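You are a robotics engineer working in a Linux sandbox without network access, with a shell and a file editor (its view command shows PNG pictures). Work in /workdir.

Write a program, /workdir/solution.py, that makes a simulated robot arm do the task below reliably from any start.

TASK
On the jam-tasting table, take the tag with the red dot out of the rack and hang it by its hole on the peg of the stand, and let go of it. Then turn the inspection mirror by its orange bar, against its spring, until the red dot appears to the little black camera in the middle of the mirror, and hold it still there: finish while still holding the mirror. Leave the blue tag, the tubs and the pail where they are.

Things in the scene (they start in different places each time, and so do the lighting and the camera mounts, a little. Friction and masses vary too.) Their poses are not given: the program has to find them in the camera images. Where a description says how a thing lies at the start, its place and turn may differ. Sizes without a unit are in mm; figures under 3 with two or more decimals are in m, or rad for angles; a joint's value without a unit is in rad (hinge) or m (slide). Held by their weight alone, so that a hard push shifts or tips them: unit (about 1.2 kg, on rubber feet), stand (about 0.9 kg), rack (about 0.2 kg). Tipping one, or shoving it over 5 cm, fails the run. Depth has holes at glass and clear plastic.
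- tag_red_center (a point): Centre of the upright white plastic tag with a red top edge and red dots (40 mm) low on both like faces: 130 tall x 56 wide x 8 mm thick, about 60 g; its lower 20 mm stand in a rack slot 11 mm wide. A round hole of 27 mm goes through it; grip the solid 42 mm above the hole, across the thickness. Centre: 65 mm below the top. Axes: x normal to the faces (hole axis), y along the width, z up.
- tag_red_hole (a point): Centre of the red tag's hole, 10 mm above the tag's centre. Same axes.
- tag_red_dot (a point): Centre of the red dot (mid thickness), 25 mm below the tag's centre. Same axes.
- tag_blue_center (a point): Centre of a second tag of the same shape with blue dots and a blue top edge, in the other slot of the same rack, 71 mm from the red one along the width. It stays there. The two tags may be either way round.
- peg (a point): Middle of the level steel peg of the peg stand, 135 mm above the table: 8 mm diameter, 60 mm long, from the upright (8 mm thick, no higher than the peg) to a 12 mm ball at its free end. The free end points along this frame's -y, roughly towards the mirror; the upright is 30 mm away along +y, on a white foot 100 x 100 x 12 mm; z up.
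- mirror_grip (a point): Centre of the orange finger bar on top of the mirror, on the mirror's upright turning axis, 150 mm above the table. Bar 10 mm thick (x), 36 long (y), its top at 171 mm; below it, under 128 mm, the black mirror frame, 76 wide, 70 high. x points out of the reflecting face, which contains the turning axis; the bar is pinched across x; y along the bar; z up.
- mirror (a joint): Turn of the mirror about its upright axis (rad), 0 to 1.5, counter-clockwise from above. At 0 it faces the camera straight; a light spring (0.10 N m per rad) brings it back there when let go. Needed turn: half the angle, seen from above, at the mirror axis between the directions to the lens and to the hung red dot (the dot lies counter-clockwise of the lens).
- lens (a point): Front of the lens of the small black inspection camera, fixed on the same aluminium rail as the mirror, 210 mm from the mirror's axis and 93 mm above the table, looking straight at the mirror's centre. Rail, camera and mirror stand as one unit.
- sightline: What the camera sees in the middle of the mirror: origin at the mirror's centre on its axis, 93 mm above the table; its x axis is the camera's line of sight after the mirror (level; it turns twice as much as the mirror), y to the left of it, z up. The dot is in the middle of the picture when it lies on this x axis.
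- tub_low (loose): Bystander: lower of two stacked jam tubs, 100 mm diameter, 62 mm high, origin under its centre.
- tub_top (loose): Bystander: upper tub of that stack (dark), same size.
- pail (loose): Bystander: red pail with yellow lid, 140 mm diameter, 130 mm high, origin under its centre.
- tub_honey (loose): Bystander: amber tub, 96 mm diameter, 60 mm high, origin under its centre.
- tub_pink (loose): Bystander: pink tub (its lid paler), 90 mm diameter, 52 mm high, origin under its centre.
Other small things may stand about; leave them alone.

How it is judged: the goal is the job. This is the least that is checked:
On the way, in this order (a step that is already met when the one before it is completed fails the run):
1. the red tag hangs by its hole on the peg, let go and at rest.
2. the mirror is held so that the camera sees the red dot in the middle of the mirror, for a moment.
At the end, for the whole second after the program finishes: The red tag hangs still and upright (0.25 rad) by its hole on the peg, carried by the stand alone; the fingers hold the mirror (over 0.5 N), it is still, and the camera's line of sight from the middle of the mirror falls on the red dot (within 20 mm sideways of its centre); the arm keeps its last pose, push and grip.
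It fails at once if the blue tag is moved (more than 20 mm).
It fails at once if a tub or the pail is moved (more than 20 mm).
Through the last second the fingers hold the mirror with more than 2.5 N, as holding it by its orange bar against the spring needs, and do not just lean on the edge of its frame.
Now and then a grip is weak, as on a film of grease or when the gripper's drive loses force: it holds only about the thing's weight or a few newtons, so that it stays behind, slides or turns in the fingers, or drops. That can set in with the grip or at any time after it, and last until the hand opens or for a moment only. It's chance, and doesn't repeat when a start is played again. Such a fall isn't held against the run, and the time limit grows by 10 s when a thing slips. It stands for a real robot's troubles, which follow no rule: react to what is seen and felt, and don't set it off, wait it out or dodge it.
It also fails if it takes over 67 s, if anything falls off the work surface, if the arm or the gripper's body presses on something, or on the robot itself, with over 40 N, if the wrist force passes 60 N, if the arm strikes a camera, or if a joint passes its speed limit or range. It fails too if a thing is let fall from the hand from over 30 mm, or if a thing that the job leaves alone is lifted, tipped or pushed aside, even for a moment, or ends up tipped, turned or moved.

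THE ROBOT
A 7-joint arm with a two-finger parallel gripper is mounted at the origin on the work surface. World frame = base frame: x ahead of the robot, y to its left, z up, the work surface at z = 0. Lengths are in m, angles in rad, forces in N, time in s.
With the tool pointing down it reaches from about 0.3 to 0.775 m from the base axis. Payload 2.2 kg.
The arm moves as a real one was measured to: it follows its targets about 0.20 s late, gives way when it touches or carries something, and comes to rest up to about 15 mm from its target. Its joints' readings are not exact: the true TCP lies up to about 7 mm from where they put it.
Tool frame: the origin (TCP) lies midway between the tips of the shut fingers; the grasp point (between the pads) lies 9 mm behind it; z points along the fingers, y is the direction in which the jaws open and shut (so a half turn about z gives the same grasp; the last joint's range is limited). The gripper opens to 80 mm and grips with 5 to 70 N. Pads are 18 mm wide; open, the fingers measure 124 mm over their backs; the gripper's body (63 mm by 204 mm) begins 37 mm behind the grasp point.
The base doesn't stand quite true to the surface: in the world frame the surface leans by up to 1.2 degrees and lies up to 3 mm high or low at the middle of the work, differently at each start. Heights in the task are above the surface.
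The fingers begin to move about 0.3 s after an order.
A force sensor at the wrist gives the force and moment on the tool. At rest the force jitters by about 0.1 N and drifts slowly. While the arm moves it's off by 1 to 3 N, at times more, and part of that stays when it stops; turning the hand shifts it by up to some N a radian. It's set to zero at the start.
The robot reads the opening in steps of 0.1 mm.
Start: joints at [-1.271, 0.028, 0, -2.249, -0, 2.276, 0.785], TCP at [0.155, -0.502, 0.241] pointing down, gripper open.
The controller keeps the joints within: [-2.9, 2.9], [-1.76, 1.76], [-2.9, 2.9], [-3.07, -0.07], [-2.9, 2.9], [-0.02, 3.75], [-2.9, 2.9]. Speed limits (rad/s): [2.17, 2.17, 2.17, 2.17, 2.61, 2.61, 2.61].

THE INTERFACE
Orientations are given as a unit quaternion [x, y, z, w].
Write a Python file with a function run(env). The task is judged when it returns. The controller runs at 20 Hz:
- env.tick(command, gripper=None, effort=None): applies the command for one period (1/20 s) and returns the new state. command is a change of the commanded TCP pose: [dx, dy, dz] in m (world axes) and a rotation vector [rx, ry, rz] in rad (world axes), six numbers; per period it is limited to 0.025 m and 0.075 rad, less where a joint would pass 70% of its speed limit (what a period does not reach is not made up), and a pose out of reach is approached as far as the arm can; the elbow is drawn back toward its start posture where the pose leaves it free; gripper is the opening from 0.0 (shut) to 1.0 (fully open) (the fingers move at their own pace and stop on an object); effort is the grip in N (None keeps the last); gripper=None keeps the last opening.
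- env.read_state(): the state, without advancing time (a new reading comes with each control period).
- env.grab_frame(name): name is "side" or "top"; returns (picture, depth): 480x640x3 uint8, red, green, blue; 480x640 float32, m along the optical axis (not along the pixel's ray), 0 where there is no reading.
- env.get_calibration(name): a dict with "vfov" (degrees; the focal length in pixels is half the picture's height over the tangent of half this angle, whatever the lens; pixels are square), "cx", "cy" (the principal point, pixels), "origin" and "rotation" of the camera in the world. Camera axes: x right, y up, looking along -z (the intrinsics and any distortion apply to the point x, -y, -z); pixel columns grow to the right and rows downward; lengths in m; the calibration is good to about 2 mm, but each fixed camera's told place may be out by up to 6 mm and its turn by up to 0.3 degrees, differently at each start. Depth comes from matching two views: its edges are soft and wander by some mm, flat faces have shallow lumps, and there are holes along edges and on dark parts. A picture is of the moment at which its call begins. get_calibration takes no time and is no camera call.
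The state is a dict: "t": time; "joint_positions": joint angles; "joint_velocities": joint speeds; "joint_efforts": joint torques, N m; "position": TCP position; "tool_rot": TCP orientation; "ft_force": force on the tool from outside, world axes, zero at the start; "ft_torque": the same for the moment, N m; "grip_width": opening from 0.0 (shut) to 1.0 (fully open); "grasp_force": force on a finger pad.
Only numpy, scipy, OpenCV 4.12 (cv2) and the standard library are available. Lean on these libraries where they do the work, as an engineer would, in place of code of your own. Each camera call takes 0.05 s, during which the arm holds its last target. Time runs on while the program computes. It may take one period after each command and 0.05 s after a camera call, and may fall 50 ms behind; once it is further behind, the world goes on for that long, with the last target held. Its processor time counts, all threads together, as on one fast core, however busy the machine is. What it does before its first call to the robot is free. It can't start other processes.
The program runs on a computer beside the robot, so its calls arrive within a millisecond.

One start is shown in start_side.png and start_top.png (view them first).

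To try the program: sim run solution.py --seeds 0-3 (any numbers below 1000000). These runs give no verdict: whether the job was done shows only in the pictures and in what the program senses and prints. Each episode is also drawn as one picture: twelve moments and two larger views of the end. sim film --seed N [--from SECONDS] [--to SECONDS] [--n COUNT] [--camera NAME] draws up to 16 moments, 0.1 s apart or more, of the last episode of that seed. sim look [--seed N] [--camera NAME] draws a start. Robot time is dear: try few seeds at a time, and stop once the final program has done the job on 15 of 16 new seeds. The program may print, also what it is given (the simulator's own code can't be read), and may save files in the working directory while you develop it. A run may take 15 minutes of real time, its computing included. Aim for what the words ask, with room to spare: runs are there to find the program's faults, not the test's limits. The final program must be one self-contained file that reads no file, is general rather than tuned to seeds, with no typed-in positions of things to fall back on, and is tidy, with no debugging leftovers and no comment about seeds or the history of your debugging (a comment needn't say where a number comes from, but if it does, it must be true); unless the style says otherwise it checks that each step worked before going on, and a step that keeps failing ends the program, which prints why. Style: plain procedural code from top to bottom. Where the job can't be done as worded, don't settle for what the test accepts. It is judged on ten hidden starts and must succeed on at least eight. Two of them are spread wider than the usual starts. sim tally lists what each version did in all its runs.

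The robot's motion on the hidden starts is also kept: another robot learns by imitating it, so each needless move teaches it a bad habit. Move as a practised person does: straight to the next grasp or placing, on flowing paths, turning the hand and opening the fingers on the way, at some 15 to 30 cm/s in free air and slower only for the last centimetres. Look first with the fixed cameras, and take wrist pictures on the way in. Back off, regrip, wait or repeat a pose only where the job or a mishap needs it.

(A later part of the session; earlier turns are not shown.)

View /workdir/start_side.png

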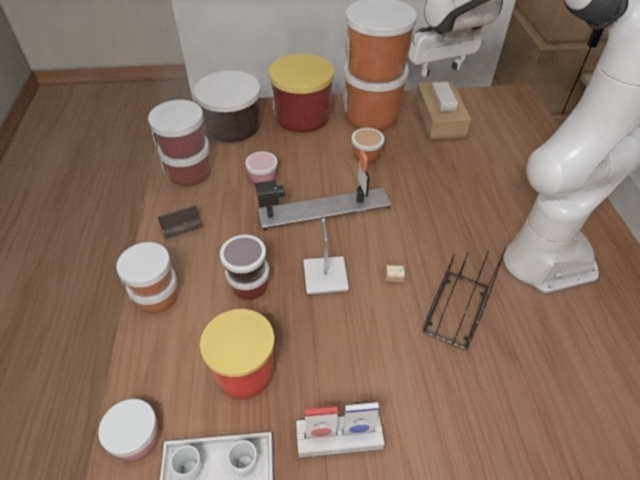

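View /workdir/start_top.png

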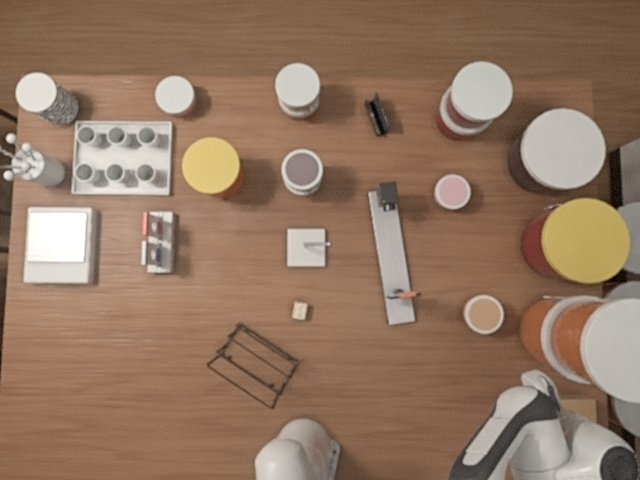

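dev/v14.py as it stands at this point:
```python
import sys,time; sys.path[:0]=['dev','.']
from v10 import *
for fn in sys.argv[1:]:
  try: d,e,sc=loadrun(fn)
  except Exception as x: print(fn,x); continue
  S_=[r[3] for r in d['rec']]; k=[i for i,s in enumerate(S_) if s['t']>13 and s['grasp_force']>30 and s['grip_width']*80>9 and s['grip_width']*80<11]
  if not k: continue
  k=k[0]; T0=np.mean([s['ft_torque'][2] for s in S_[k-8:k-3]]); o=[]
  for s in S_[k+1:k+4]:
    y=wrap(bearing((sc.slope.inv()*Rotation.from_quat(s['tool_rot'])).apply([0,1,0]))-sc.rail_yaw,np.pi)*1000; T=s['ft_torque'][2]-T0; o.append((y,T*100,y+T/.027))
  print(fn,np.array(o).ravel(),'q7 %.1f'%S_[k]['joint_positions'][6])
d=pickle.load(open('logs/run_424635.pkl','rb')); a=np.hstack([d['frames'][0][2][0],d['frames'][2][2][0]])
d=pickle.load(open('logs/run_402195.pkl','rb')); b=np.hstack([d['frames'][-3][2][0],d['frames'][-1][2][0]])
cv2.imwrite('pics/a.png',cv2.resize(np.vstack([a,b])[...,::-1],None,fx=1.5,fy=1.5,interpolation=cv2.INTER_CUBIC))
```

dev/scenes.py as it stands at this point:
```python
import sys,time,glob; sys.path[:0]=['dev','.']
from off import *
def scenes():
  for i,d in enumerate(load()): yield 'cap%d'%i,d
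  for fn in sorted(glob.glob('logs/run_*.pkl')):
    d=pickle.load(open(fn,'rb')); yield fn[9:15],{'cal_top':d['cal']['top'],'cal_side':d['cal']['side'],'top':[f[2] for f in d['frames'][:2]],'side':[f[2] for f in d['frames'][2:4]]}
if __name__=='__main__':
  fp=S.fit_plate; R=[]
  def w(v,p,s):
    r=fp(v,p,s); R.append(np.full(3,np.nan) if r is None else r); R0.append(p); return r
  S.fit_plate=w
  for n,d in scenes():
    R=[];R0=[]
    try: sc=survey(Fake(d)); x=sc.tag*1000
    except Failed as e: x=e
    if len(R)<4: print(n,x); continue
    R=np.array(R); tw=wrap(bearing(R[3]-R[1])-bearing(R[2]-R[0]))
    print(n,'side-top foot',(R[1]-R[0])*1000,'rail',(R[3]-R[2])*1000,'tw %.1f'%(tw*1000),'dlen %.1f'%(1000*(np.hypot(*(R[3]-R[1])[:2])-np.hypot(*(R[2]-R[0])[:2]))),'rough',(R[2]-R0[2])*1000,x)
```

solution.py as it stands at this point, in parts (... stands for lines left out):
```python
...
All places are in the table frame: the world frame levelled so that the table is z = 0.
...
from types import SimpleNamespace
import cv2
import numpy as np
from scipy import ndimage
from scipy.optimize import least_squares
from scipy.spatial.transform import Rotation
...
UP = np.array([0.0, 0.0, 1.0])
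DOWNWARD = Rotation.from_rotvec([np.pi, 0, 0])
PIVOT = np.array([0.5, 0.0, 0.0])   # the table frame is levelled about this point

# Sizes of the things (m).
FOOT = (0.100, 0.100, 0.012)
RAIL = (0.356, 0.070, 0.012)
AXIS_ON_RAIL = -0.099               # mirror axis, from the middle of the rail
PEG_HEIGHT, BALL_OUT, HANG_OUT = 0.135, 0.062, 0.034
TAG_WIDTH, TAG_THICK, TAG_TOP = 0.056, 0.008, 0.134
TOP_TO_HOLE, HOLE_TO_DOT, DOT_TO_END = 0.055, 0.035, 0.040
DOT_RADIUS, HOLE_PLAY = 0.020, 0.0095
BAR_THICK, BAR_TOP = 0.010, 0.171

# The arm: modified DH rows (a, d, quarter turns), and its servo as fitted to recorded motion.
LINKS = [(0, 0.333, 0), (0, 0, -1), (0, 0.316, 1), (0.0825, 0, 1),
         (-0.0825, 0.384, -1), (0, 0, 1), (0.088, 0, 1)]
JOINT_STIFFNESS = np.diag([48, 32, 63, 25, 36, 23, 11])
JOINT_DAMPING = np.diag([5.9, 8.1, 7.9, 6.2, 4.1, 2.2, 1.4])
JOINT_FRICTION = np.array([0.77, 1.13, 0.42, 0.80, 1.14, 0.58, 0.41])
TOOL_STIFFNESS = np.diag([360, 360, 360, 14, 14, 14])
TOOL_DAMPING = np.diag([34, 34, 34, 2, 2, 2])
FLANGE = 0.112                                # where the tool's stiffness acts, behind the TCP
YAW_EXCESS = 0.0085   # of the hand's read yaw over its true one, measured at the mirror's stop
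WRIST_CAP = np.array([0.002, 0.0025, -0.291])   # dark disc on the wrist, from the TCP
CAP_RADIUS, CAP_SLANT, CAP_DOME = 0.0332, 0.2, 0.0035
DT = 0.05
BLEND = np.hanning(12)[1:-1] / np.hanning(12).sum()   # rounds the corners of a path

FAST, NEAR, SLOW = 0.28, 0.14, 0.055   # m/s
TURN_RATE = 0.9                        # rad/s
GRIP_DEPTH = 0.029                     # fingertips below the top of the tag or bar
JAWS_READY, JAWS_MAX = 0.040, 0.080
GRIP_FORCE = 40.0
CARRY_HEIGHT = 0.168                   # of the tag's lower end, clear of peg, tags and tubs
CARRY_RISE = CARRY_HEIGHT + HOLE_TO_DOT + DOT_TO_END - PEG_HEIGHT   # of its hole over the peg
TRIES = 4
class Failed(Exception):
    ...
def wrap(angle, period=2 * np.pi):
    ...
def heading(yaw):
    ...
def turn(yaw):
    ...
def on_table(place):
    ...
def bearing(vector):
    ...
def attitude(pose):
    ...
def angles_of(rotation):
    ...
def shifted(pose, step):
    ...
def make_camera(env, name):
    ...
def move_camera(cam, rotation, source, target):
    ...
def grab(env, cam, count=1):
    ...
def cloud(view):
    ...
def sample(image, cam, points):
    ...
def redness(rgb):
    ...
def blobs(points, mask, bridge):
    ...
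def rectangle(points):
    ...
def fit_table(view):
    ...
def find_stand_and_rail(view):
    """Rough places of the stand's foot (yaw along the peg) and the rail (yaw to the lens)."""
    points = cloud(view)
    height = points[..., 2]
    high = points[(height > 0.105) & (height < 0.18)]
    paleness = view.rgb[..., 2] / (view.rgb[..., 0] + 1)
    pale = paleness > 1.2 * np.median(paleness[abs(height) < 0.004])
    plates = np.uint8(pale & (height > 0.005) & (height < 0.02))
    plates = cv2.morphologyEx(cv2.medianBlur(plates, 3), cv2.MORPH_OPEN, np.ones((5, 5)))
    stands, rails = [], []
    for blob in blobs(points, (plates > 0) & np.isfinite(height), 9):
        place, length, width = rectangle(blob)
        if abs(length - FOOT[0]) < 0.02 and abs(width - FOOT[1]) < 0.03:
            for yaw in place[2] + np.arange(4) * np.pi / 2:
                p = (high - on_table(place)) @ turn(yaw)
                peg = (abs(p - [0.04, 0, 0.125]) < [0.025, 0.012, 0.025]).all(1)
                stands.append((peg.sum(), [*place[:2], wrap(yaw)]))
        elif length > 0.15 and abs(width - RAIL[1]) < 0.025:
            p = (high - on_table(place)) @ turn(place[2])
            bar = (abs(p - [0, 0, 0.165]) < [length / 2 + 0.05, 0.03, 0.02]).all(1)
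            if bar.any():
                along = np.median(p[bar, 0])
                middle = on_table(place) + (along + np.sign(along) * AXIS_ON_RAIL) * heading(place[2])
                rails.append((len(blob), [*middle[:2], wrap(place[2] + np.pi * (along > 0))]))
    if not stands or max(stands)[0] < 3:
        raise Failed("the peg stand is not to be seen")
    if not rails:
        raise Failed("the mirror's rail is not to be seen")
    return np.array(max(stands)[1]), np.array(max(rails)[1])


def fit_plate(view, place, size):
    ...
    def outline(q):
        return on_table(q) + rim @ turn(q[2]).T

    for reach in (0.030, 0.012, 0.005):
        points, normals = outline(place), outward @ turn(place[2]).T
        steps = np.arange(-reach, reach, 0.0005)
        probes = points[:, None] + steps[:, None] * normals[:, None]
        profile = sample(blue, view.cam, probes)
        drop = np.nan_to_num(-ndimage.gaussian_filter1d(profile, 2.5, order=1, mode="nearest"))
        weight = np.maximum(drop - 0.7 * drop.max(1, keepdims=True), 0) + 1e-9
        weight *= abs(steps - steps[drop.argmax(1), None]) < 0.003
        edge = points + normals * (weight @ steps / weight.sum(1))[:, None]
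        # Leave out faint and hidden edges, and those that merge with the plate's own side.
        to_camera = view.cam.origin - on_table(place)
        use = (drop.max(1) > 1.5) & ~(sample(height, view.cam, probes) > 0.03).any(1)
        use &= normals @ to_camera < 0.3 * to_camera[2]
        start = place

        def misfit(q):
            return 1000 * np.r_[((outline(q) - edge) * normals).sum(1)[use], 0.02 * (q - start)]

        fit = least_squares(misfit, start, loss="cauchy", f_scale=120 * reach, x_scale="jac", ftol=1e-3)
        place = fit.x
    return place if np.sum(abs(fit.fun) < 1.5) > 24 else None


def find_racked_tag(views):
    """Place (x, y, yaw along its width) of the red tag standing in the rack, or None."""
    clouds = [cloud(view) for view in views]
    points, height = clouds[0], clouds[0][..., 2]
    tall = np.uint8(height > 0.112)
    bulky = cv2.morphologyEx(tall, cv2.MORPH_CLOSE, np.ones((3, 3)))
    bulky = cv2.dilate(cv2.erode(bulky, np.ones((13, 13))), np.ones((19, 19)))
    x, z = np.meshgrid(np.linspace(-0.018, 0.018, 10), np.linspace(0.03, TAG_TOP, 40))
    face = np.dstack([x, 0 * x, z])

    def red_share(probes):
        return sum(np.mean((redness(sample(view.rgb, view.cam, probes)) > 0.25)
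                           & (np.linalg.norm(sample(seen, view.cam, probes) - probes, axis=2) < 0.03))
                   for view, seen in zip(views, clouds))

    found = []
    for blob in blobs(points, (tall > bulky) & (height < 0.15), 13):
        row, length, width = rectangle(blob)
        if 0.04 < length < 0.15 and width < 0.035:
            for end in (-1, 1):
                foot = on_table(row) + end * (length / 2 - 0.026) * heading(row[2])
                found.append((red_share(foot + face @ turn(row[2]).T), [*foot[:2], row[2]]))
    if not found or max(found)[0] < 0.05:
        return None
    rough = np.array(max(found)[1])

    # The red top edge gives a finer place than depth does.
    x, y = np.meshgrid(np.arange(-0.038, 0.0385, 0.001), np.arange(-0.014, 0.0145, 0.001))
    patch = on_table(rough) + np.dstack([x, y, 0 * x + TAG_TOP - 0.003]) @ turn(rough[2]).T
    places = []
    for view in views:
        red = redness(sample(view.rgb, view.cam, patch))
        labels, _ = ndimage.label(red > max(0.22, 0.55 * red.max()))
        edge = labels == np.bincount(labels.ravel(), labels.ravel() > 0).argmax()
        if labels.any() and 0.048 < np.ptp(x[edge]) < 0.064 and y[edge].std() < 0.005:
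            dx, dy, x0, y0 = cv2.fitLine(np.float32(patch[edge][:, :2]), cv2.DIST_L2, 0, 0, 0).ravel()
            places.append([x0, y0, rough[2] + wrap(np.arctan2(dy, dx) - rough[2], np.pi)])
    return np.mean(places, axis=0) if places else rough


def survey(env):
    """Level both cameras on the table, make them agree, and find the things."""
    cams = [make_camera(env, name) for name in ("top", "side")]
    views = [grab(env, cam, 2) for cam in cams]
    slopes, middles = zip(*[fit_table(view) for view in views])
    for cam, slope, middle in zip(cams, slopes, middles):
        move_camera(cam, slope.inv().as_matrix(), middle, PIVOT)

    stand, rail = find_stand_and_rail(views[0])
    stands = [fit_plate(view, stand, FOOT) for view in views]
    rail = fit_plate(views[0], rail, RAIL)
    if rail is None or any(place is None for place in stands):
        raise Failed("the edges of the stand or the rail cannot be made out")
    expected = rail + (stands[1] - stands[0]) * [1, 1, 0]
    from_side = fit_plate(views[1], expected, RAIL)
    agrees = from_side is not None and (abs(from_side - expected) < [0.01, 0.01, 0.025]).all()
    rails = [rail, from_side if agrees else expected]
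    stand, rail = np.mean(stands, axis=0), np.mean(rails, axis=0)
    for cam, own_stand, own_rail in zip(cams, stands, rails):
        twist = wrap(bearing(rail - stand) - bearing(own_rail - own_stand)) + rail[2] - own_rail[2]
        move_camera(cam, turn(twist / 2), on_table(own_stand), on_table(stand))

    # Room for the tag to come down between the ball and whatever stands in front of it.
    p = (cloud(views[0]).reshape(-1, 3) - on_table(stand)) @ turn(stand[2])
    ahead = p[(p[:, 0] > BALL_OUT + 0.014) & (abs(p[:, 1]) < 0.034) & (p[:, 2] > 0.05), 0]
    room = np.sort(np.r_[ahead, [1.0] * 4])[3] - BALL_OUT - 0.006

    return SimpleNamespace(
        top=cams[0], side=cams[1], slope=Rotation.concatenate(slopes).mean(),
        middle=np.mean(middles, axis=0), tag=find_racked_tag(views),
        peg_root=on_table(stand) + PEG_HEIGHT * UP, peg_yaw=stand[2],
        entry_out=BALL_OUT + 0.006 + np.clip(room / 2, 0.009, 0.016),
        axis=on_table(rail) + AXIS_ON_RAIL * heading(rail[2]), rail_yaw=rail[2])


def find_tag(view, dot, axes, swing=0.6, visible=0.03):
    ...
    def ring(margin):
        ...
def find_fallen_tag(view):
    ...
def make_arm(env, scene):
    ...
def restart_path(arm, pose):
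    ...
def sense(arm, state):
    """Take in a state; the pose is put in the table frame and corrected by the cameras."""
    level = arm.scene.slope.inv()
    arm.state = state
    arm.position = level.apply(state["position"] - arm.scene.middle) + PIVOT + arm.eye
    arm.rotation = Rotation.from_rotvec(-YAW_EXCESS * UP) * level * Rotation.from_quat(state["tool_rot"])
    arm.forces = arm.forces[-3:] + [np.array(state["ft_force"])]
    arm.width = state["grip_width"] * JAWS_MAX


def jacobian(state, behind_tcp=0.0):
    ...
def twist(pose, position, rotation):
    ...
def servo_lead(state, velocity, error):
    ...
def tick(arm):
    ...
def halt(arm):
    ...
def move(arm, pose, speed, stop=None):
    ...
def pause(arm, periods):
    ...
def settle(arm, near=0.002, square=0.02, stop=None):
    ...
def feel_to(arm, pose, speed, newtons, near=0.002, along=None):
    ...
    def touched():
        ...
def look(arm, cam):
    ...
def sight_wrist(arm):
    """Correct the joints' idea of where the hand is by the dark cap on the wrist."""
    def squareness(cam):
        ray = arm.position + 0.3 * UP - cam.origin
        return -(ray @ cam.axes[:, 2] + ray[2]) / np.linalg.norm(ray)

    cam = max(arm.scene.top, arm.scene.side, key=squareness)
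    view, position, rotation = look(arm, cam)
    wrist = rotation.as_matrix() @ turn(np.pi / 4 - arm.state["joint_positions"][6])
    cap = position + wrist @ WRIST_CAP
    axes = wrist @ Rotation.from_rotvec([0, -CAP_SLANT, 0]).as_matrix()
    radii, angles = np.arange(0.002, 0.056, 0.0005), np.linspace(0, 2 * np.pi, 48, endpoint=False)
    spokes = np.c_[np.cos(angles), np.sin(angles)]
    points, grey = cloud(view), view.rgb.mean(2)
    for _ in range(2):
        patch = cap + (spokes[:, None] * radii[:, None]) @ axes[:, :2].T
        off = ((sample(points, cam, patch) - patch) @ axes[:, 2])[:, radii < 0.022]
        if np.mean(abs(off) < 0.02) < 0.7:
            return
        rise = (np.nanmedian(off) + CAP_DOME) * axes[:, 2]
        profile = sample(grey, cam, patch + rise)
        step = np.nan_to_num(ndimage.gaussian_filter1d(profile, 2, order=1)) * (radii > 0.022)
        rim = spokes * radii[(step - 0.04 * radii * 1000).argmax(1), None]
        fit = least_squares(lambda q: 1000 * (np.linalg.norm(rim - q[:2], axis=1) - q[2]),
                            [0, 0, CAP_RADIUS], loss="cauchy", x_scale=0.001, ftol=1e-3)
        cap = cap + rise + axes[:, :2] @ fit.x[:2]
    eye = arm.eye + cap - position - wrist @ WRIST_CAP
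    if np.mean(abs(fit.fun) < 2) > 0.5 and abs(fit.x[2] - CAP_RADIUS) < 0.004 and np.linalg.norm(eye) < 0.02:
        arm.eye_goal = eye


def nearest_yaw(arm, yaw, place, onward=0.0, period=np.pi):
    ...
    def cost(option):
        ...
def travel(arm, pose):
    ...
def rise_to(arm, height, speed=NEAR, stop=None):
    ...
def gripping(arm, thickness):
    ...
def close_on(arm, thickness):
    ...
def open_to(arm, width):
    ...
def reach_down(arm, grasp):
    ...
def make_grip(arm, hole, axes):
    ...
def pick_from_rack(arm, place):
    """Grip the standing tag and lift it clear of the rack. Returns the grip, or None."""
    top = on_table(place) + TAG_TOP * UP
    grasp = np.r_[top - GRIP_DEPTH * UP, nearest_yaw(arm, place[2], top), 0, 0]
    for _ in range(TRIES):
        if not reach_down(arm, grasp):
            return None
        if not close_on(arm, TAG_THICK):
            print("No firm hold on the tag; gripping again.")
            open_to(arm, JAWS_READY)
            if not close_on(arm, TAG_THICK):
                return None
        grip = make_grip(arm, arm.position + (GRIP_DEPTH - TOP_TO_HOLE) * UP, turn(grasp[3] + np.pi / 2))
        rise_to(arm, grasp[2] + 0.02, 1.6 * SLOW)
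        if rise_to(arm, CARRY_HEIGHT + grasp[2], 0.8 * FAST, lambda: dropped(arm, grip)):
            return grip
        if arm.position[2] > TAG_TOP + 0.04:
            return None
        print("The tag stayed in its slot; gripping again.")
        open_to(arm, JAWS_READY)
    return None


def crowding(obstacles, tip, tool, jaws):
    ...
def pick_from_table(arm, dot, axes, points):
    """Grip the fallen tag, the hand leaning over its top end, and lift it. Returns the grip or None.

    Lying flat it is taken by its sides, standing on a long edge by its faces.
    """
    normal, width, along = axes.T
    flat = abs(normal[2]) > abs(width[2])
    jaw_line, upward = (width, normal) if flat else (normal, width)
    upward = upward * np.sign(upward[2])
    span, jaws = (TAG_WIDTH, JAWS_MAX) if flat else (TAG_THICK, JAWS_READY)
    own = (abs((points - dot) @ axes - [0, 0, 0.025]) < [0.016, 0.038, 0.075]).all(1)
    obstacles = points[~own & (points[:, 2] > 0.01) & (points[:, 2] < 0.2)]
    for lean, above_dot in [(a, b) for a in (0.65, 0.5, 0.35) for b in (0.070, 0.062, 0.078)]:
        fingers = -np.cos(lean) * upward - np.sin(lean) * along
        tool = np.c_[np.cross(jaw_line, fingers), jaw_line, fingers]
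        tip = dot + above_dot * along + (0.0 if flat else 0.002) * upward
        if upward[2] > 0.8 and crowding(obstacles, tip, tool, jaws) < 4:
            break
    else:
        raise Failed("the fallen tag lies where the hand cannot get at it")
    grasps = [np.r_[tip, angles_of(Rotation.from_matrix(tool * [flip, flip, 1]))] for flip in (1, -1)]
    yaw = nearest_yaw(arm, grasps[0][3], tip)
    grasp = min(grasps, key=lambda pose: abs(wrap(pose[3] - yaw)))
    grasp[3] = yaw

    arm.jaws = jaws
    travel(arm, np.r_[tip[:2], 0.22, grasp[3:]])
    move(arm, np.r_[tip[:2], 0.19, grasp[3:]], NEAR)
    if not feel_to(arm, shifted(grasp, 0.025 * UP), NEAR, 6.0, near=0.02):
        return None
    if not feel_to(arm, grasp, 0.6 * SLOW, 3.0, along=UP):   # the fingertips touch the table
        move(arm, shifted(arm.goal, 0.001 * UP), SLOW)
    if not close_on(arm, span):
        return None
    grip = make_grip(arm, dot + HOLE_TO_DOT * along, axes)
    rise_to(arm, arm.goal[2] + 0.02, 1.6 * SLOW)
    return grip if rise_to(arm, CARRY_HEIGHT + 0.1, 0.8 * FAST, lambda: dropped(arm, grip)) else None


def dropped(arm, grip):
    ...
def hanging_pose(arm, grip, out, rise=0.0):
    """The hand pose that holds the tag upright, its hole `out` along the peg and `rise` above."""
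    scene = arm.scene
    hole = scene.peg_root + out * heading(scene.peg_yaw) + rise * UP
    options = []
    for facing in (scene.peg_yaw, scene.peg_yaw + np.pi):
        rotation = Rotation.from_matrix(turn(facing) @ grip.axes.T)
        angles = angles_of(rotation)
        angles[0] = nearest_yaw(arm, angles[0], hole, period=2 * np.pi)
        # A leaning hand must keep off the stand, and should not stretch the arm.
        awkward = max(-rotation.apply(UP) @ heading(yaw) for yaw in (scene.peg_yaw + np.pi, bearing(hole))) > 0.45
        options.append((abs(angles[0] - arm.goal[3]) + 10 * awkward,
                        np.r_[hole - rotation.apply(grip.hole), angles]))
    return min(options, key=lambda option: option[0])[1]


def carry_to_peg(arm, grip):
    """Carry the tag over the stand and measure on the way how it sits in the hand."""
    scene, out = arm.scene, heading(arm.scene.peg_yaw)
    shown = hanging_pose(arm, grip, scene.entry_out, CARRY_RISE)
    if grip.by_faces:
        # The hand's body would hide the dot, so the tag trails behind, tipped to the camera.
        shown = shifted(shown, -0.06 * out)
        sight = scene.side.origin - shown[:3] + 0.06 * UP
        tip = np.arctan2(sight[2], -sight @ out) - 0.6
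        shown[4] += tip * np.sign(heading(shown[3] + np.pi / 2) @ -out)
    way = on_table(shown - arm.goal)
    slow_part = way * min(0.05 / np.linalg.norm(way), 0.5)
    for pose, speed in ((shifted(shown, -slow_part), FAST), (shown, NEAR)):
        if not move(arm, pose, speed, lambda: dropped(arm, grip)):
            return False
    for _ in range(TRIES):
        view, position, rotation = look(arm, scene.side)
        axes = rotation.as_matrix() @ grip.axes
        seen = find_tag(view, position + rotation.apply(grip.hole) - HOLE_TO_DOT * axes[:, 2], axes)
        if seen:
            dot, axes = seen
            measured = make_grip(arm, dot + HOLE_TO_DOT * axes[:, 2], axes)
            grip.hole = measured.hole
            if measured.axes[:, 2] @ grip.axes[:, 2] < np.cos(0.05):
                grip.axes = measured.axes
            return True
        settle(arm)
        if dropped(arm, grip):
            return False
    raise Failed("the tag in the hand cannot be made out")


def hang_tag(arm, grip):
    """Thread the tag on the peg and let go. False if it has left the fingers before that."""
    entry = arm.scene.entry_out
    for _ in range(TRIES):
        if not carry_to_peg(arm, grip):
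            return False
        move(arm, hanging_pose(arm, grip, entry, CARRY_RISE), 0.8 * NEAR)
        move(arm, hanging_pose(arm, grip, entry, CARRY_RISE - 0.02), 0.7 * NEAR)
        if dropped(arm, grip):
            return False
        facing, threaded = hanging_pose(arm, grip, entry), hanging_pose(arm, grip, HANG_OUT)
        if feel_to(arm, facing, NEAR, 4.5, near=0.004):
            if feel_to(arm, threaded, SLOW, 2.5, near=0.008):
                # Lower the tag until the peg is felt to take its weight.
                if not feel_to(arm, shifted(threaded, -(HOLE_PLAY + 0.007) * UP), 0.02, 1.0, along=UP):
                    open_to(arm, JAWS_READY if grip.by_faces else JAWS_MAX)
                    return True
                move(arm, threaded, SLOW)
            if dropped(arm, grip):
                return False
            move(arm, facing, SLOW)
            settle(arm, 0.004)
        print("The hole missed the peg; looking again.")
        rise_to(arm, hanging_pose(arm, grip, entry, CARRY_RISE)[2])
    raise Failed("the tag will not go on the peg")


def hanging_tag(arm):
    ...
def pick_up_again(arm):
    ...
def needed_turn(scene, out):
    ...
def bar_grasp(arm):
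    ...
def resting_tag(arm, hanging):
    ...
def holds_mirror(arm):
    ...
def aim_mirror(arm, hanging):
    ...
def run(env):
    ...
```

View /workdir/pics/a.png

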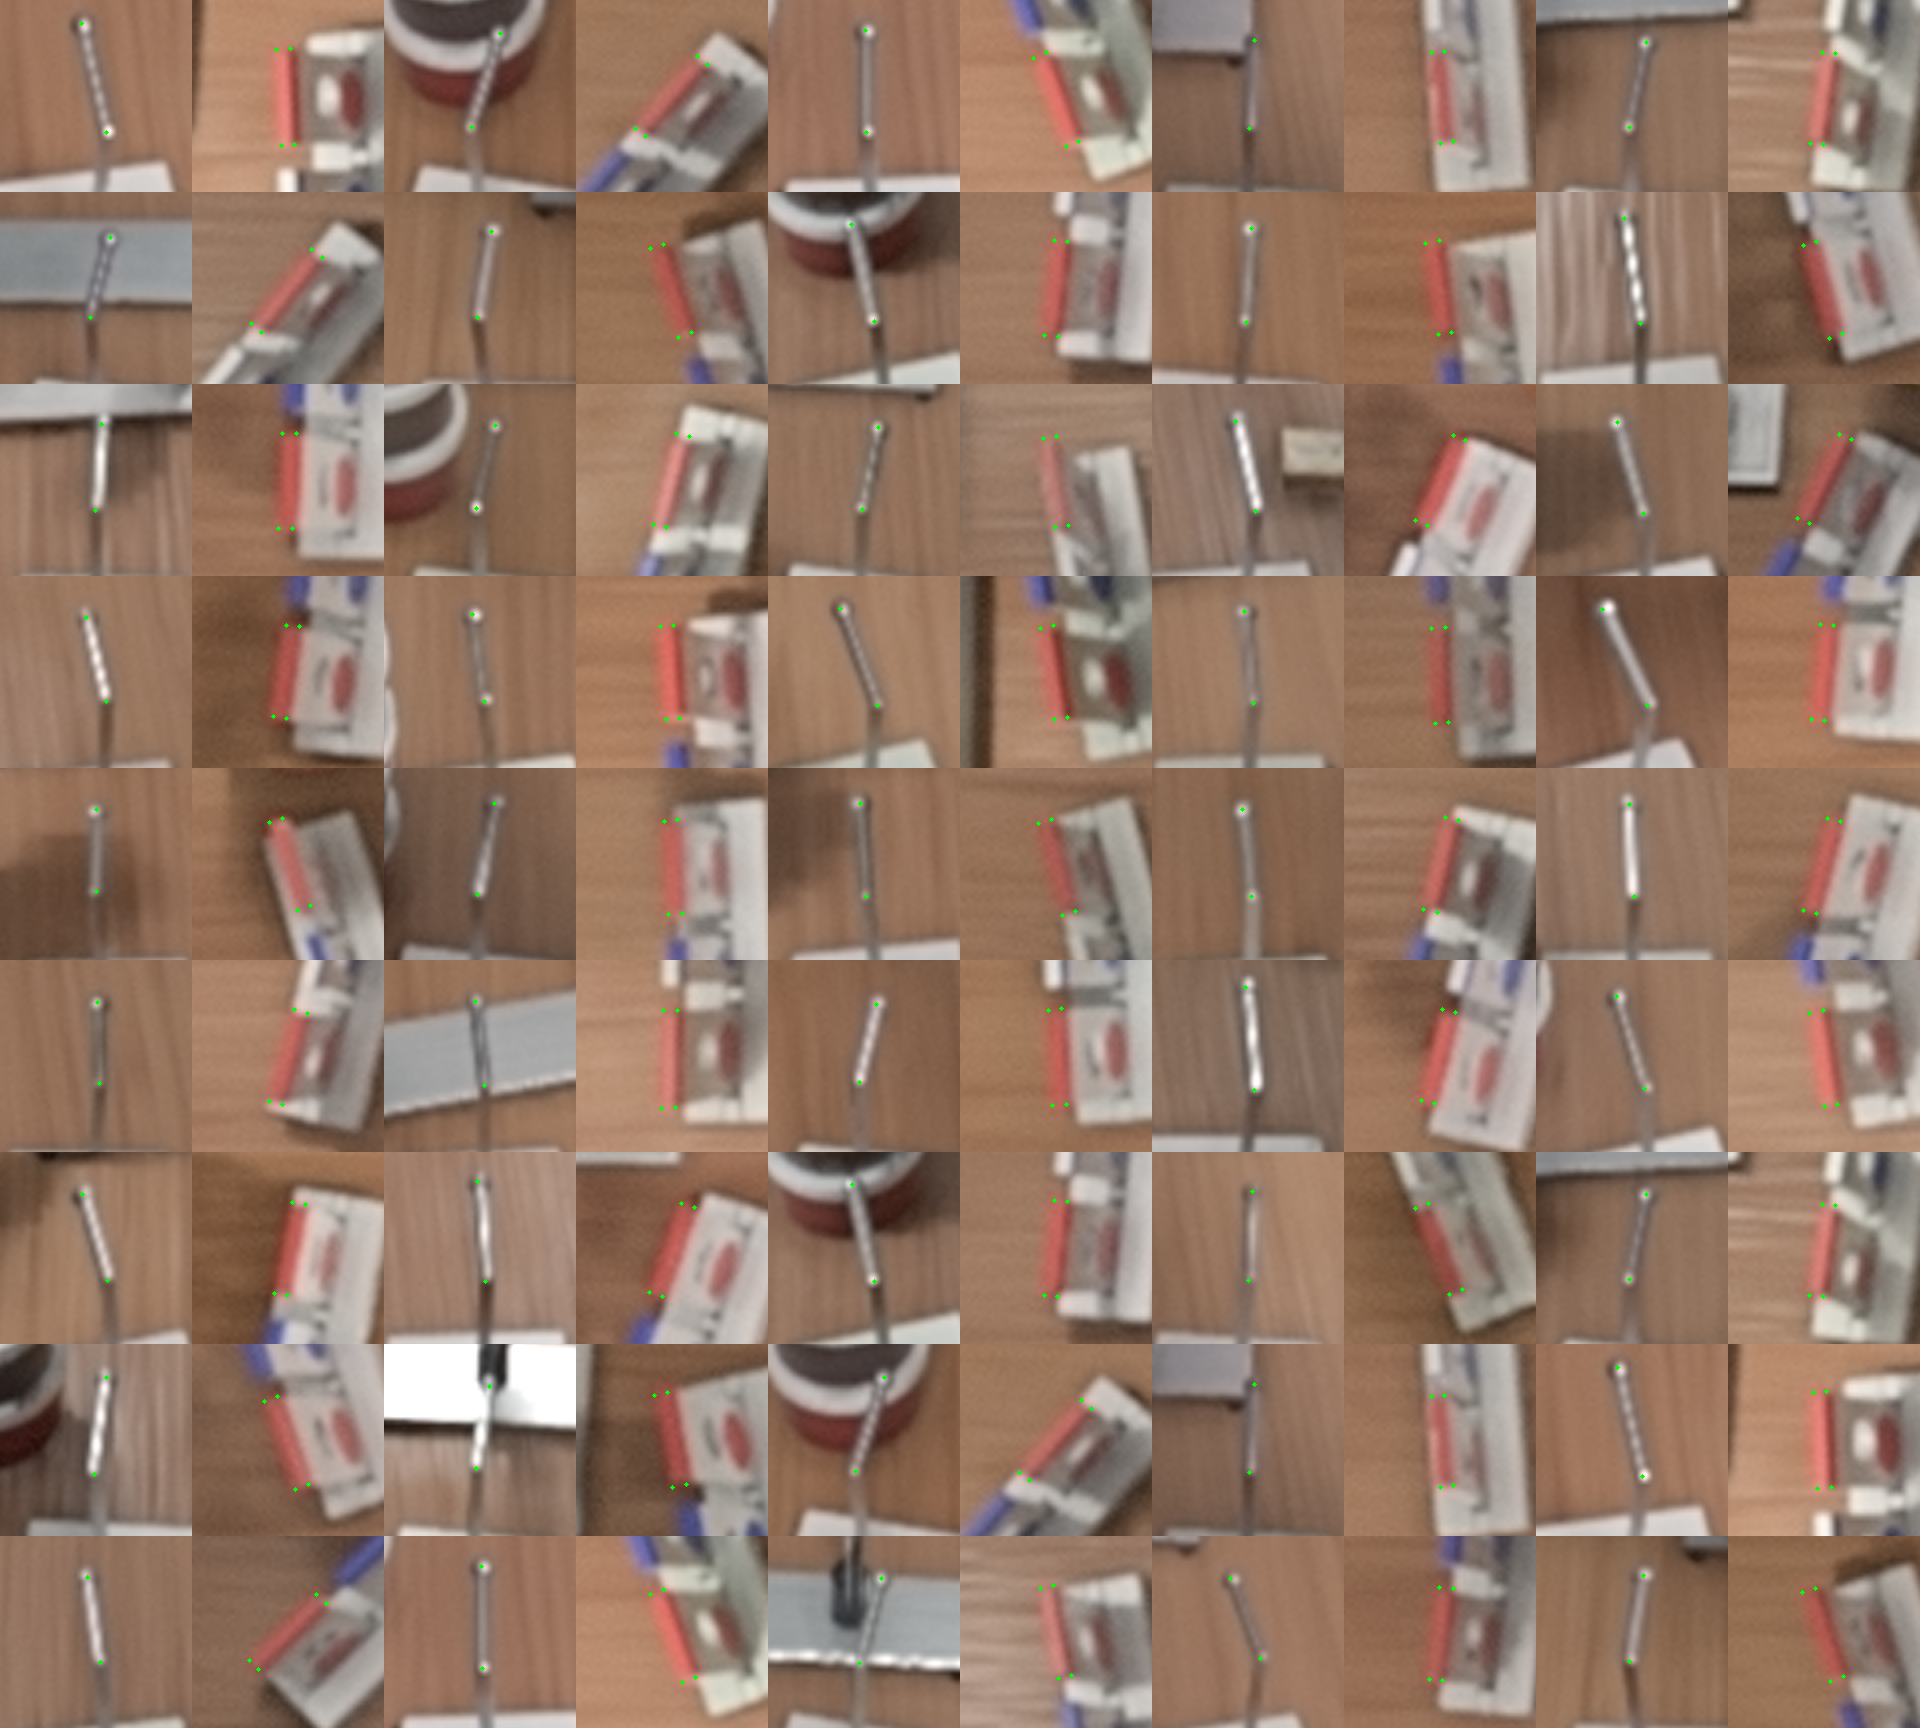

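```bash
cd /workdir; python3 - <<'E'
s=open('/workdir/solution.py').read()
def rep(a,b):
    global s
    assert a in s,a
    s=s.replace(a,b)
rep('''                middle = on_table(place) + (along + np.sign(along) * AXIS_ON_RAIL) * heading(place[2])
''','''                shift = along + np.sign(along) * AXIS_ON_RAIL
                middle = on_table(place) + shift * heading(place[2])
''')
rep('''f_scale=120 * reach, x_scale="jac", ftol=1e-3)''','''f_scale=120 * reach,
                            x_scale="jac", ftol=1e-3)''')
rep('''        return sum(np.mean((redness(sample(view.rgb, view.cam, probes)) > 0.25)
                           & (np.linalg.norm(sample(seen, view.cam, probes) - probes, axis=2) < 0.03))
                   for view, seen in zip(views, clouds))
''','''        share = 0
        for view, seen in zip(views, clouds):
            there = np.linalg.norm(sample(seen, view.cam, probes) - probes, axis=2) < 0.03
            share += np.mean(there & (redness(sample(view.rgb, view.cam, probes)) > 0.25))
        return share
''')
rep('''            dx, dy, x0, y0 = cv2.fitLine(np.float32(patch[edge][:, :2]), cv2.DIST_L2, 0, 0, 0).ravel()
            places.append([x0, y0, rough[2] + wrap(np.arctan2(dy, dx) - rough[2], np.pi)])''','''            line = cv2.fitLine(np.float32(patch[edge][:, :2]), cv2.DIST_L2, 0, 0, 0).ravel()
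            places.append([*line[2:], rough[2] + wrap(bearing(line) - rough[2], np.pi)])''')
rep('''        twist = wrap(bearing(rail - stand)''','''        skew = wrap(bearing(rail - stand)'''); rep("turn(twist / 2)","turn(skew / 2)")
rep('''    arm.rotation = Rotation.from_rotvec(-YAW_EXCESS * UP) * level * Rotation.from_quat(state["tool_rot"])
''','''    read = level * Rotation.from_quat(state["tool_rot"])
    arm.rotation = Rotation.from_rotvec(-YAW_EXCESS * UP) * read
''')
rep('''    if np.mean(abs(fit.fun) < 2) > 0.5 and abs(fit.x[2] - CAP_RADIUS) < 0.004 and np.linalg.norm(eye) < 0.02:
''','''    is_cap = np.mean(abs(fit.fun) < 2) > 0.5 and abs(fit.x[2] - CAP_RADIUS) < 0.004
    if is_cap and np.linalg.norm(eye) < 0.02:
''')
rep('''        grip = make_grip(arm, arm.position + (GRIP_DEPTH - TOP_TO_HOLE) * UP, turn(grasp[3] + np.pi / 2))
''','''        hole = arm.position + (GRIP_DEPTH - TOP_TO_HOLE) * UP
        grip = make_grip(arm, hole, turn(grasp[3] + np.pi / 2))
''')
rep('''Grip the fallen tag, the hand leaning over its top end, and lift it. Returns the grip or None.

    Lying flat it is taken by its sides, standing on a long edge by its faces.''','''Grip the fallen tag and lift it. Returns the grip, or None.

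    Lying flat it is taken by its sides, standing on a long edge by its faces. The hand leans
    over its top end, so that it leans less when the tag is held upright.''')
rep('''    grasps = [np.r_[tip, angles_of(Rotation.from_matrix(tool * [flip, flip, 1]))] for flip in (1, -1)]
''','''    grasps = [np.r_[tip, angles_of(Rotation.from_matrix(tool * [flip, flip, 1]))]
              for flip in (1, -1)]
''')
rep('''    return grip if rise_to(arm, CARRY_HEIGHT + 0.1, 0.8 * FAST, lambda: dropped(arm, grip)) else None
''','''    lifted = rise_to(arm, CARRY_HEIGHT + 0.1, 0.8 * FAST, lambda: dropped(arm, grip))
    return grip if lifted else None
''')
rep('''        awkward = max(-rotation.apply(UP) @ heading(yaw) for yaw in (scene.peg_yaw + np.pi, bearing(hole))) > 0.45
''','''        wrist = -rotation.apply(UP)
        awkward = max(-wrist @ heading(scene.peg_yaw), wrist @ heading(bearing(hole))) > 0.45
''')
rep('''                if not feel_to(arm, shifted(threaded, -(HOLE_PLAY + 0.007) * UP), 0.02, 1.0, along=UP):
''','''                below = shifted(threaded, -(HOLE_PLAY + 0.007) * UP)
                if not feel_to(arm, below, 0.02, 1.0, along=UP):
''')
rep('''            if measured.axes[:, 2] @''','''            # A turn of less than 0.05 rad in the fingers is within the error of measuring it.
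            if measured.axes[:, 2] @''')
rep('''FLANGE = 0.112                                # where''','''FLANGE = 0.112        # where''')
rep('''CAP_RADIUS, CAP_SLANT, CAP_DOME = 0.0332, 0.2, 0.0035
''','''CAP_RADIUS, CAP_SLANT, CAP_DOME = 0.0332, 0.2, 0.0035   # its rim lies CAP_DOME below its middle
''')
rep('''TAG_WIDTH, TAG_THICK, TAG_TOP = 0.056, 0.008, 0.134
''','''TAG_WIDTH, TAG_THICK = 0.056, 0.008
TAG_TOP = 0.134                     # standing in the rack
''')
rep('''PEG_HEIGHT, BALL_OUT, HANG_OUT = 0.135, 0.062, 0.034
''','''PEG_HEIGHT = 0.135
BALL_OUT, HANG_OUT = 0.062, 0.034   # from the upright to the ball, and to where the tag is hung
''')
rep('''DOT_RADIUS, HOLE_PLAY = 0.020, 0.0095
''','''DOT_RADIUS = 0.020
HOLE_PLAY = 0.0095                  # the hole's radius less the peg's
''')
open('/workdir/solution.py','w').write(s)
open('/tmp/solution.py','w').write(s.replace("    if not found or max(found)[0] < 0.05","    print('SC',np.array(sorted([f[0]*100 for f in found])[::-1][:3]))\n    if not found or max(found)[0] < 0.05"))
E
sed -n '/^def sight_wrist/,/^def nearest/p' solution.py; awk 'length>100' solution.py; python3 dev/v14.py logs/run_423074.pkl logs/run_402195.pkl logs/run_424635.pkl 2>&1 | head -3
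python3 - <<'E' | tr '\n' ' '
import sys; sys.path[:0]=['/tmp']; import solution; sys.path[:0]=['dev']
from scenes import *
for n,d in scenes(): survey(Fake(d))
E
```

```text
def sight_wrist(arm):
    """Correct the joints' idea of where the hand is by the dark cap on the wrist."""
    def squareness(cam):
        ray = arm.position + 0.3 * UP - cam.origin
        return -(ray @ cam.axes[:, 2] + ray[2]) / np.linalg.norm(ray)

    cam = max(arm.scene.top, arm.scene.side, key=squareness)
    view, position, rotation = look(arm, cam)
    wrist = rotation.as_matrix() @ turn(np.pi / 4 - arm.state["joint_positions"][6])
    cap = position + wrist @ WRIST_CAP
    axes = wrist @ Rotation.from_rotvec([0, -CAP_SLANT, 0]).as_matrix()
    radii, angles = np.arange(0.002, 0.056, 0.0005), np.linspace(0, 2 * np.pi, 48, endpoint=False)
    spokes = np.c_[np.cos(angles), np.sin(angles)]
    points, grey = cloud(view), view.rgb.mean(2)
    for _ in range(2):
        patch = cap + (spokes[:, None] * radii[:, None]) @ axes[:, :2].T
        off = ((sample(points, cam, patch) - patch) @ axes[:, 2])[:, radii < 0.022]
        if np.mean(abs(off) < 0.02) < 0.7:
            return
        rise = (np.nanmedian(off) + CAP_DOME) * axes[:, 2]
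        profile = sample(grey, cam, patch + rise)
        step = np.nan_to_num(ndimage.gaussian_filter1d(profile, 2, order=1)) * (radii > 0.022)
        rim = spokes * radii[(step - 0.04 * radii * 1000).argmax(1), None]
        fit = least_squares(lambda q: 1000 * (np.linalg.norm(rim - q[:2], axis=1) - q[2]),
                            [0, 0, CAP_RADIUS], loss="cauchy", x_scale=0.001, ftol=1e-3)
        cap = cap + rise + axes[:, :2] @ fit.x[:2]
    eye = arm.eye + cap - position - wrist @ WRIST_CAP
    is_cap = np.mean(abs(fit.fun) < 2) > 0.5 and abs(fit.x[2] - CAP_RADIUS) < 0.004
    if is_cap and np.linalg.norm(eye) < 0.02:
        arm.eye_goal = eye


def nearest_yaw(arm, yaw, place, onward=0.0, period=np.pi):
logs/run_423074.pkl [10.4  1.4 10.9 10.5  2.5 11.5 12.1 -1.2 11.7] q7 -1.3
logs/run_402195.pkl [6.4 4.5 8.  6.8 4.6 8.5 7.2 3.4 8.5] q7 -1.0
logs/run_424635.pkl [ 8.4  5.9 10.6  8.5  4.8 10.3  9.2  3.8 10.6] q7 1.6
SC [51.8  0.   0. ] SC [66.5  0.   0. ] SC [51.  0.  0.] SC [64.  0.  0.] SC [64.  0.  0.] SC [66.8  0.   0. ] SC [48.3  0.   0. ] SC [47.5  0.   0. ] SC [38.  0.  0.] SC [51.  0.  0.] SC [61.7  0.   0. ] SC [55.  0.  0.] SC [36.3  0.   0. ] SC [62.  0.  0.] SC [57.5  0.   0. ] SC [49.5  0.   0. ] SC [56.  0.  0.] SC [38.7  0.   0. ] SC [44.2  0.   0. ] SC [60.7  0.   0. ] SC [72.  0.  0.] SC [62.5  0.   0. ] SC [58.5  0.   0. ] SC [68.5  0.   0. ] SC [59.5  0.   0. ] SC [65.8  0.   0. ] SC [42.5  0.   0. ] SC [56.5  0.   0. ] SC [63.  0.  0.] SC [52.8  0.   0. ] SC [59.8  0.   0. ] SC [61.7  0.   0. ] SC [47.  0.  0.] SC [44.8  0.   0. ] SC [62.  0.  0.] SC [30.2  0.   0. ] SC [43.2  0.   0. ] SC [60.8  0.   0. ] SC [67.  0.  0.] SC [58.2  0.   0. ] SC [46.2  0.   0. ] SC [49.3  0.   0. ] SC [60.5  0.   0. ] SC [52.2  0.   0. ] SC [47.  0.  0.]
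```

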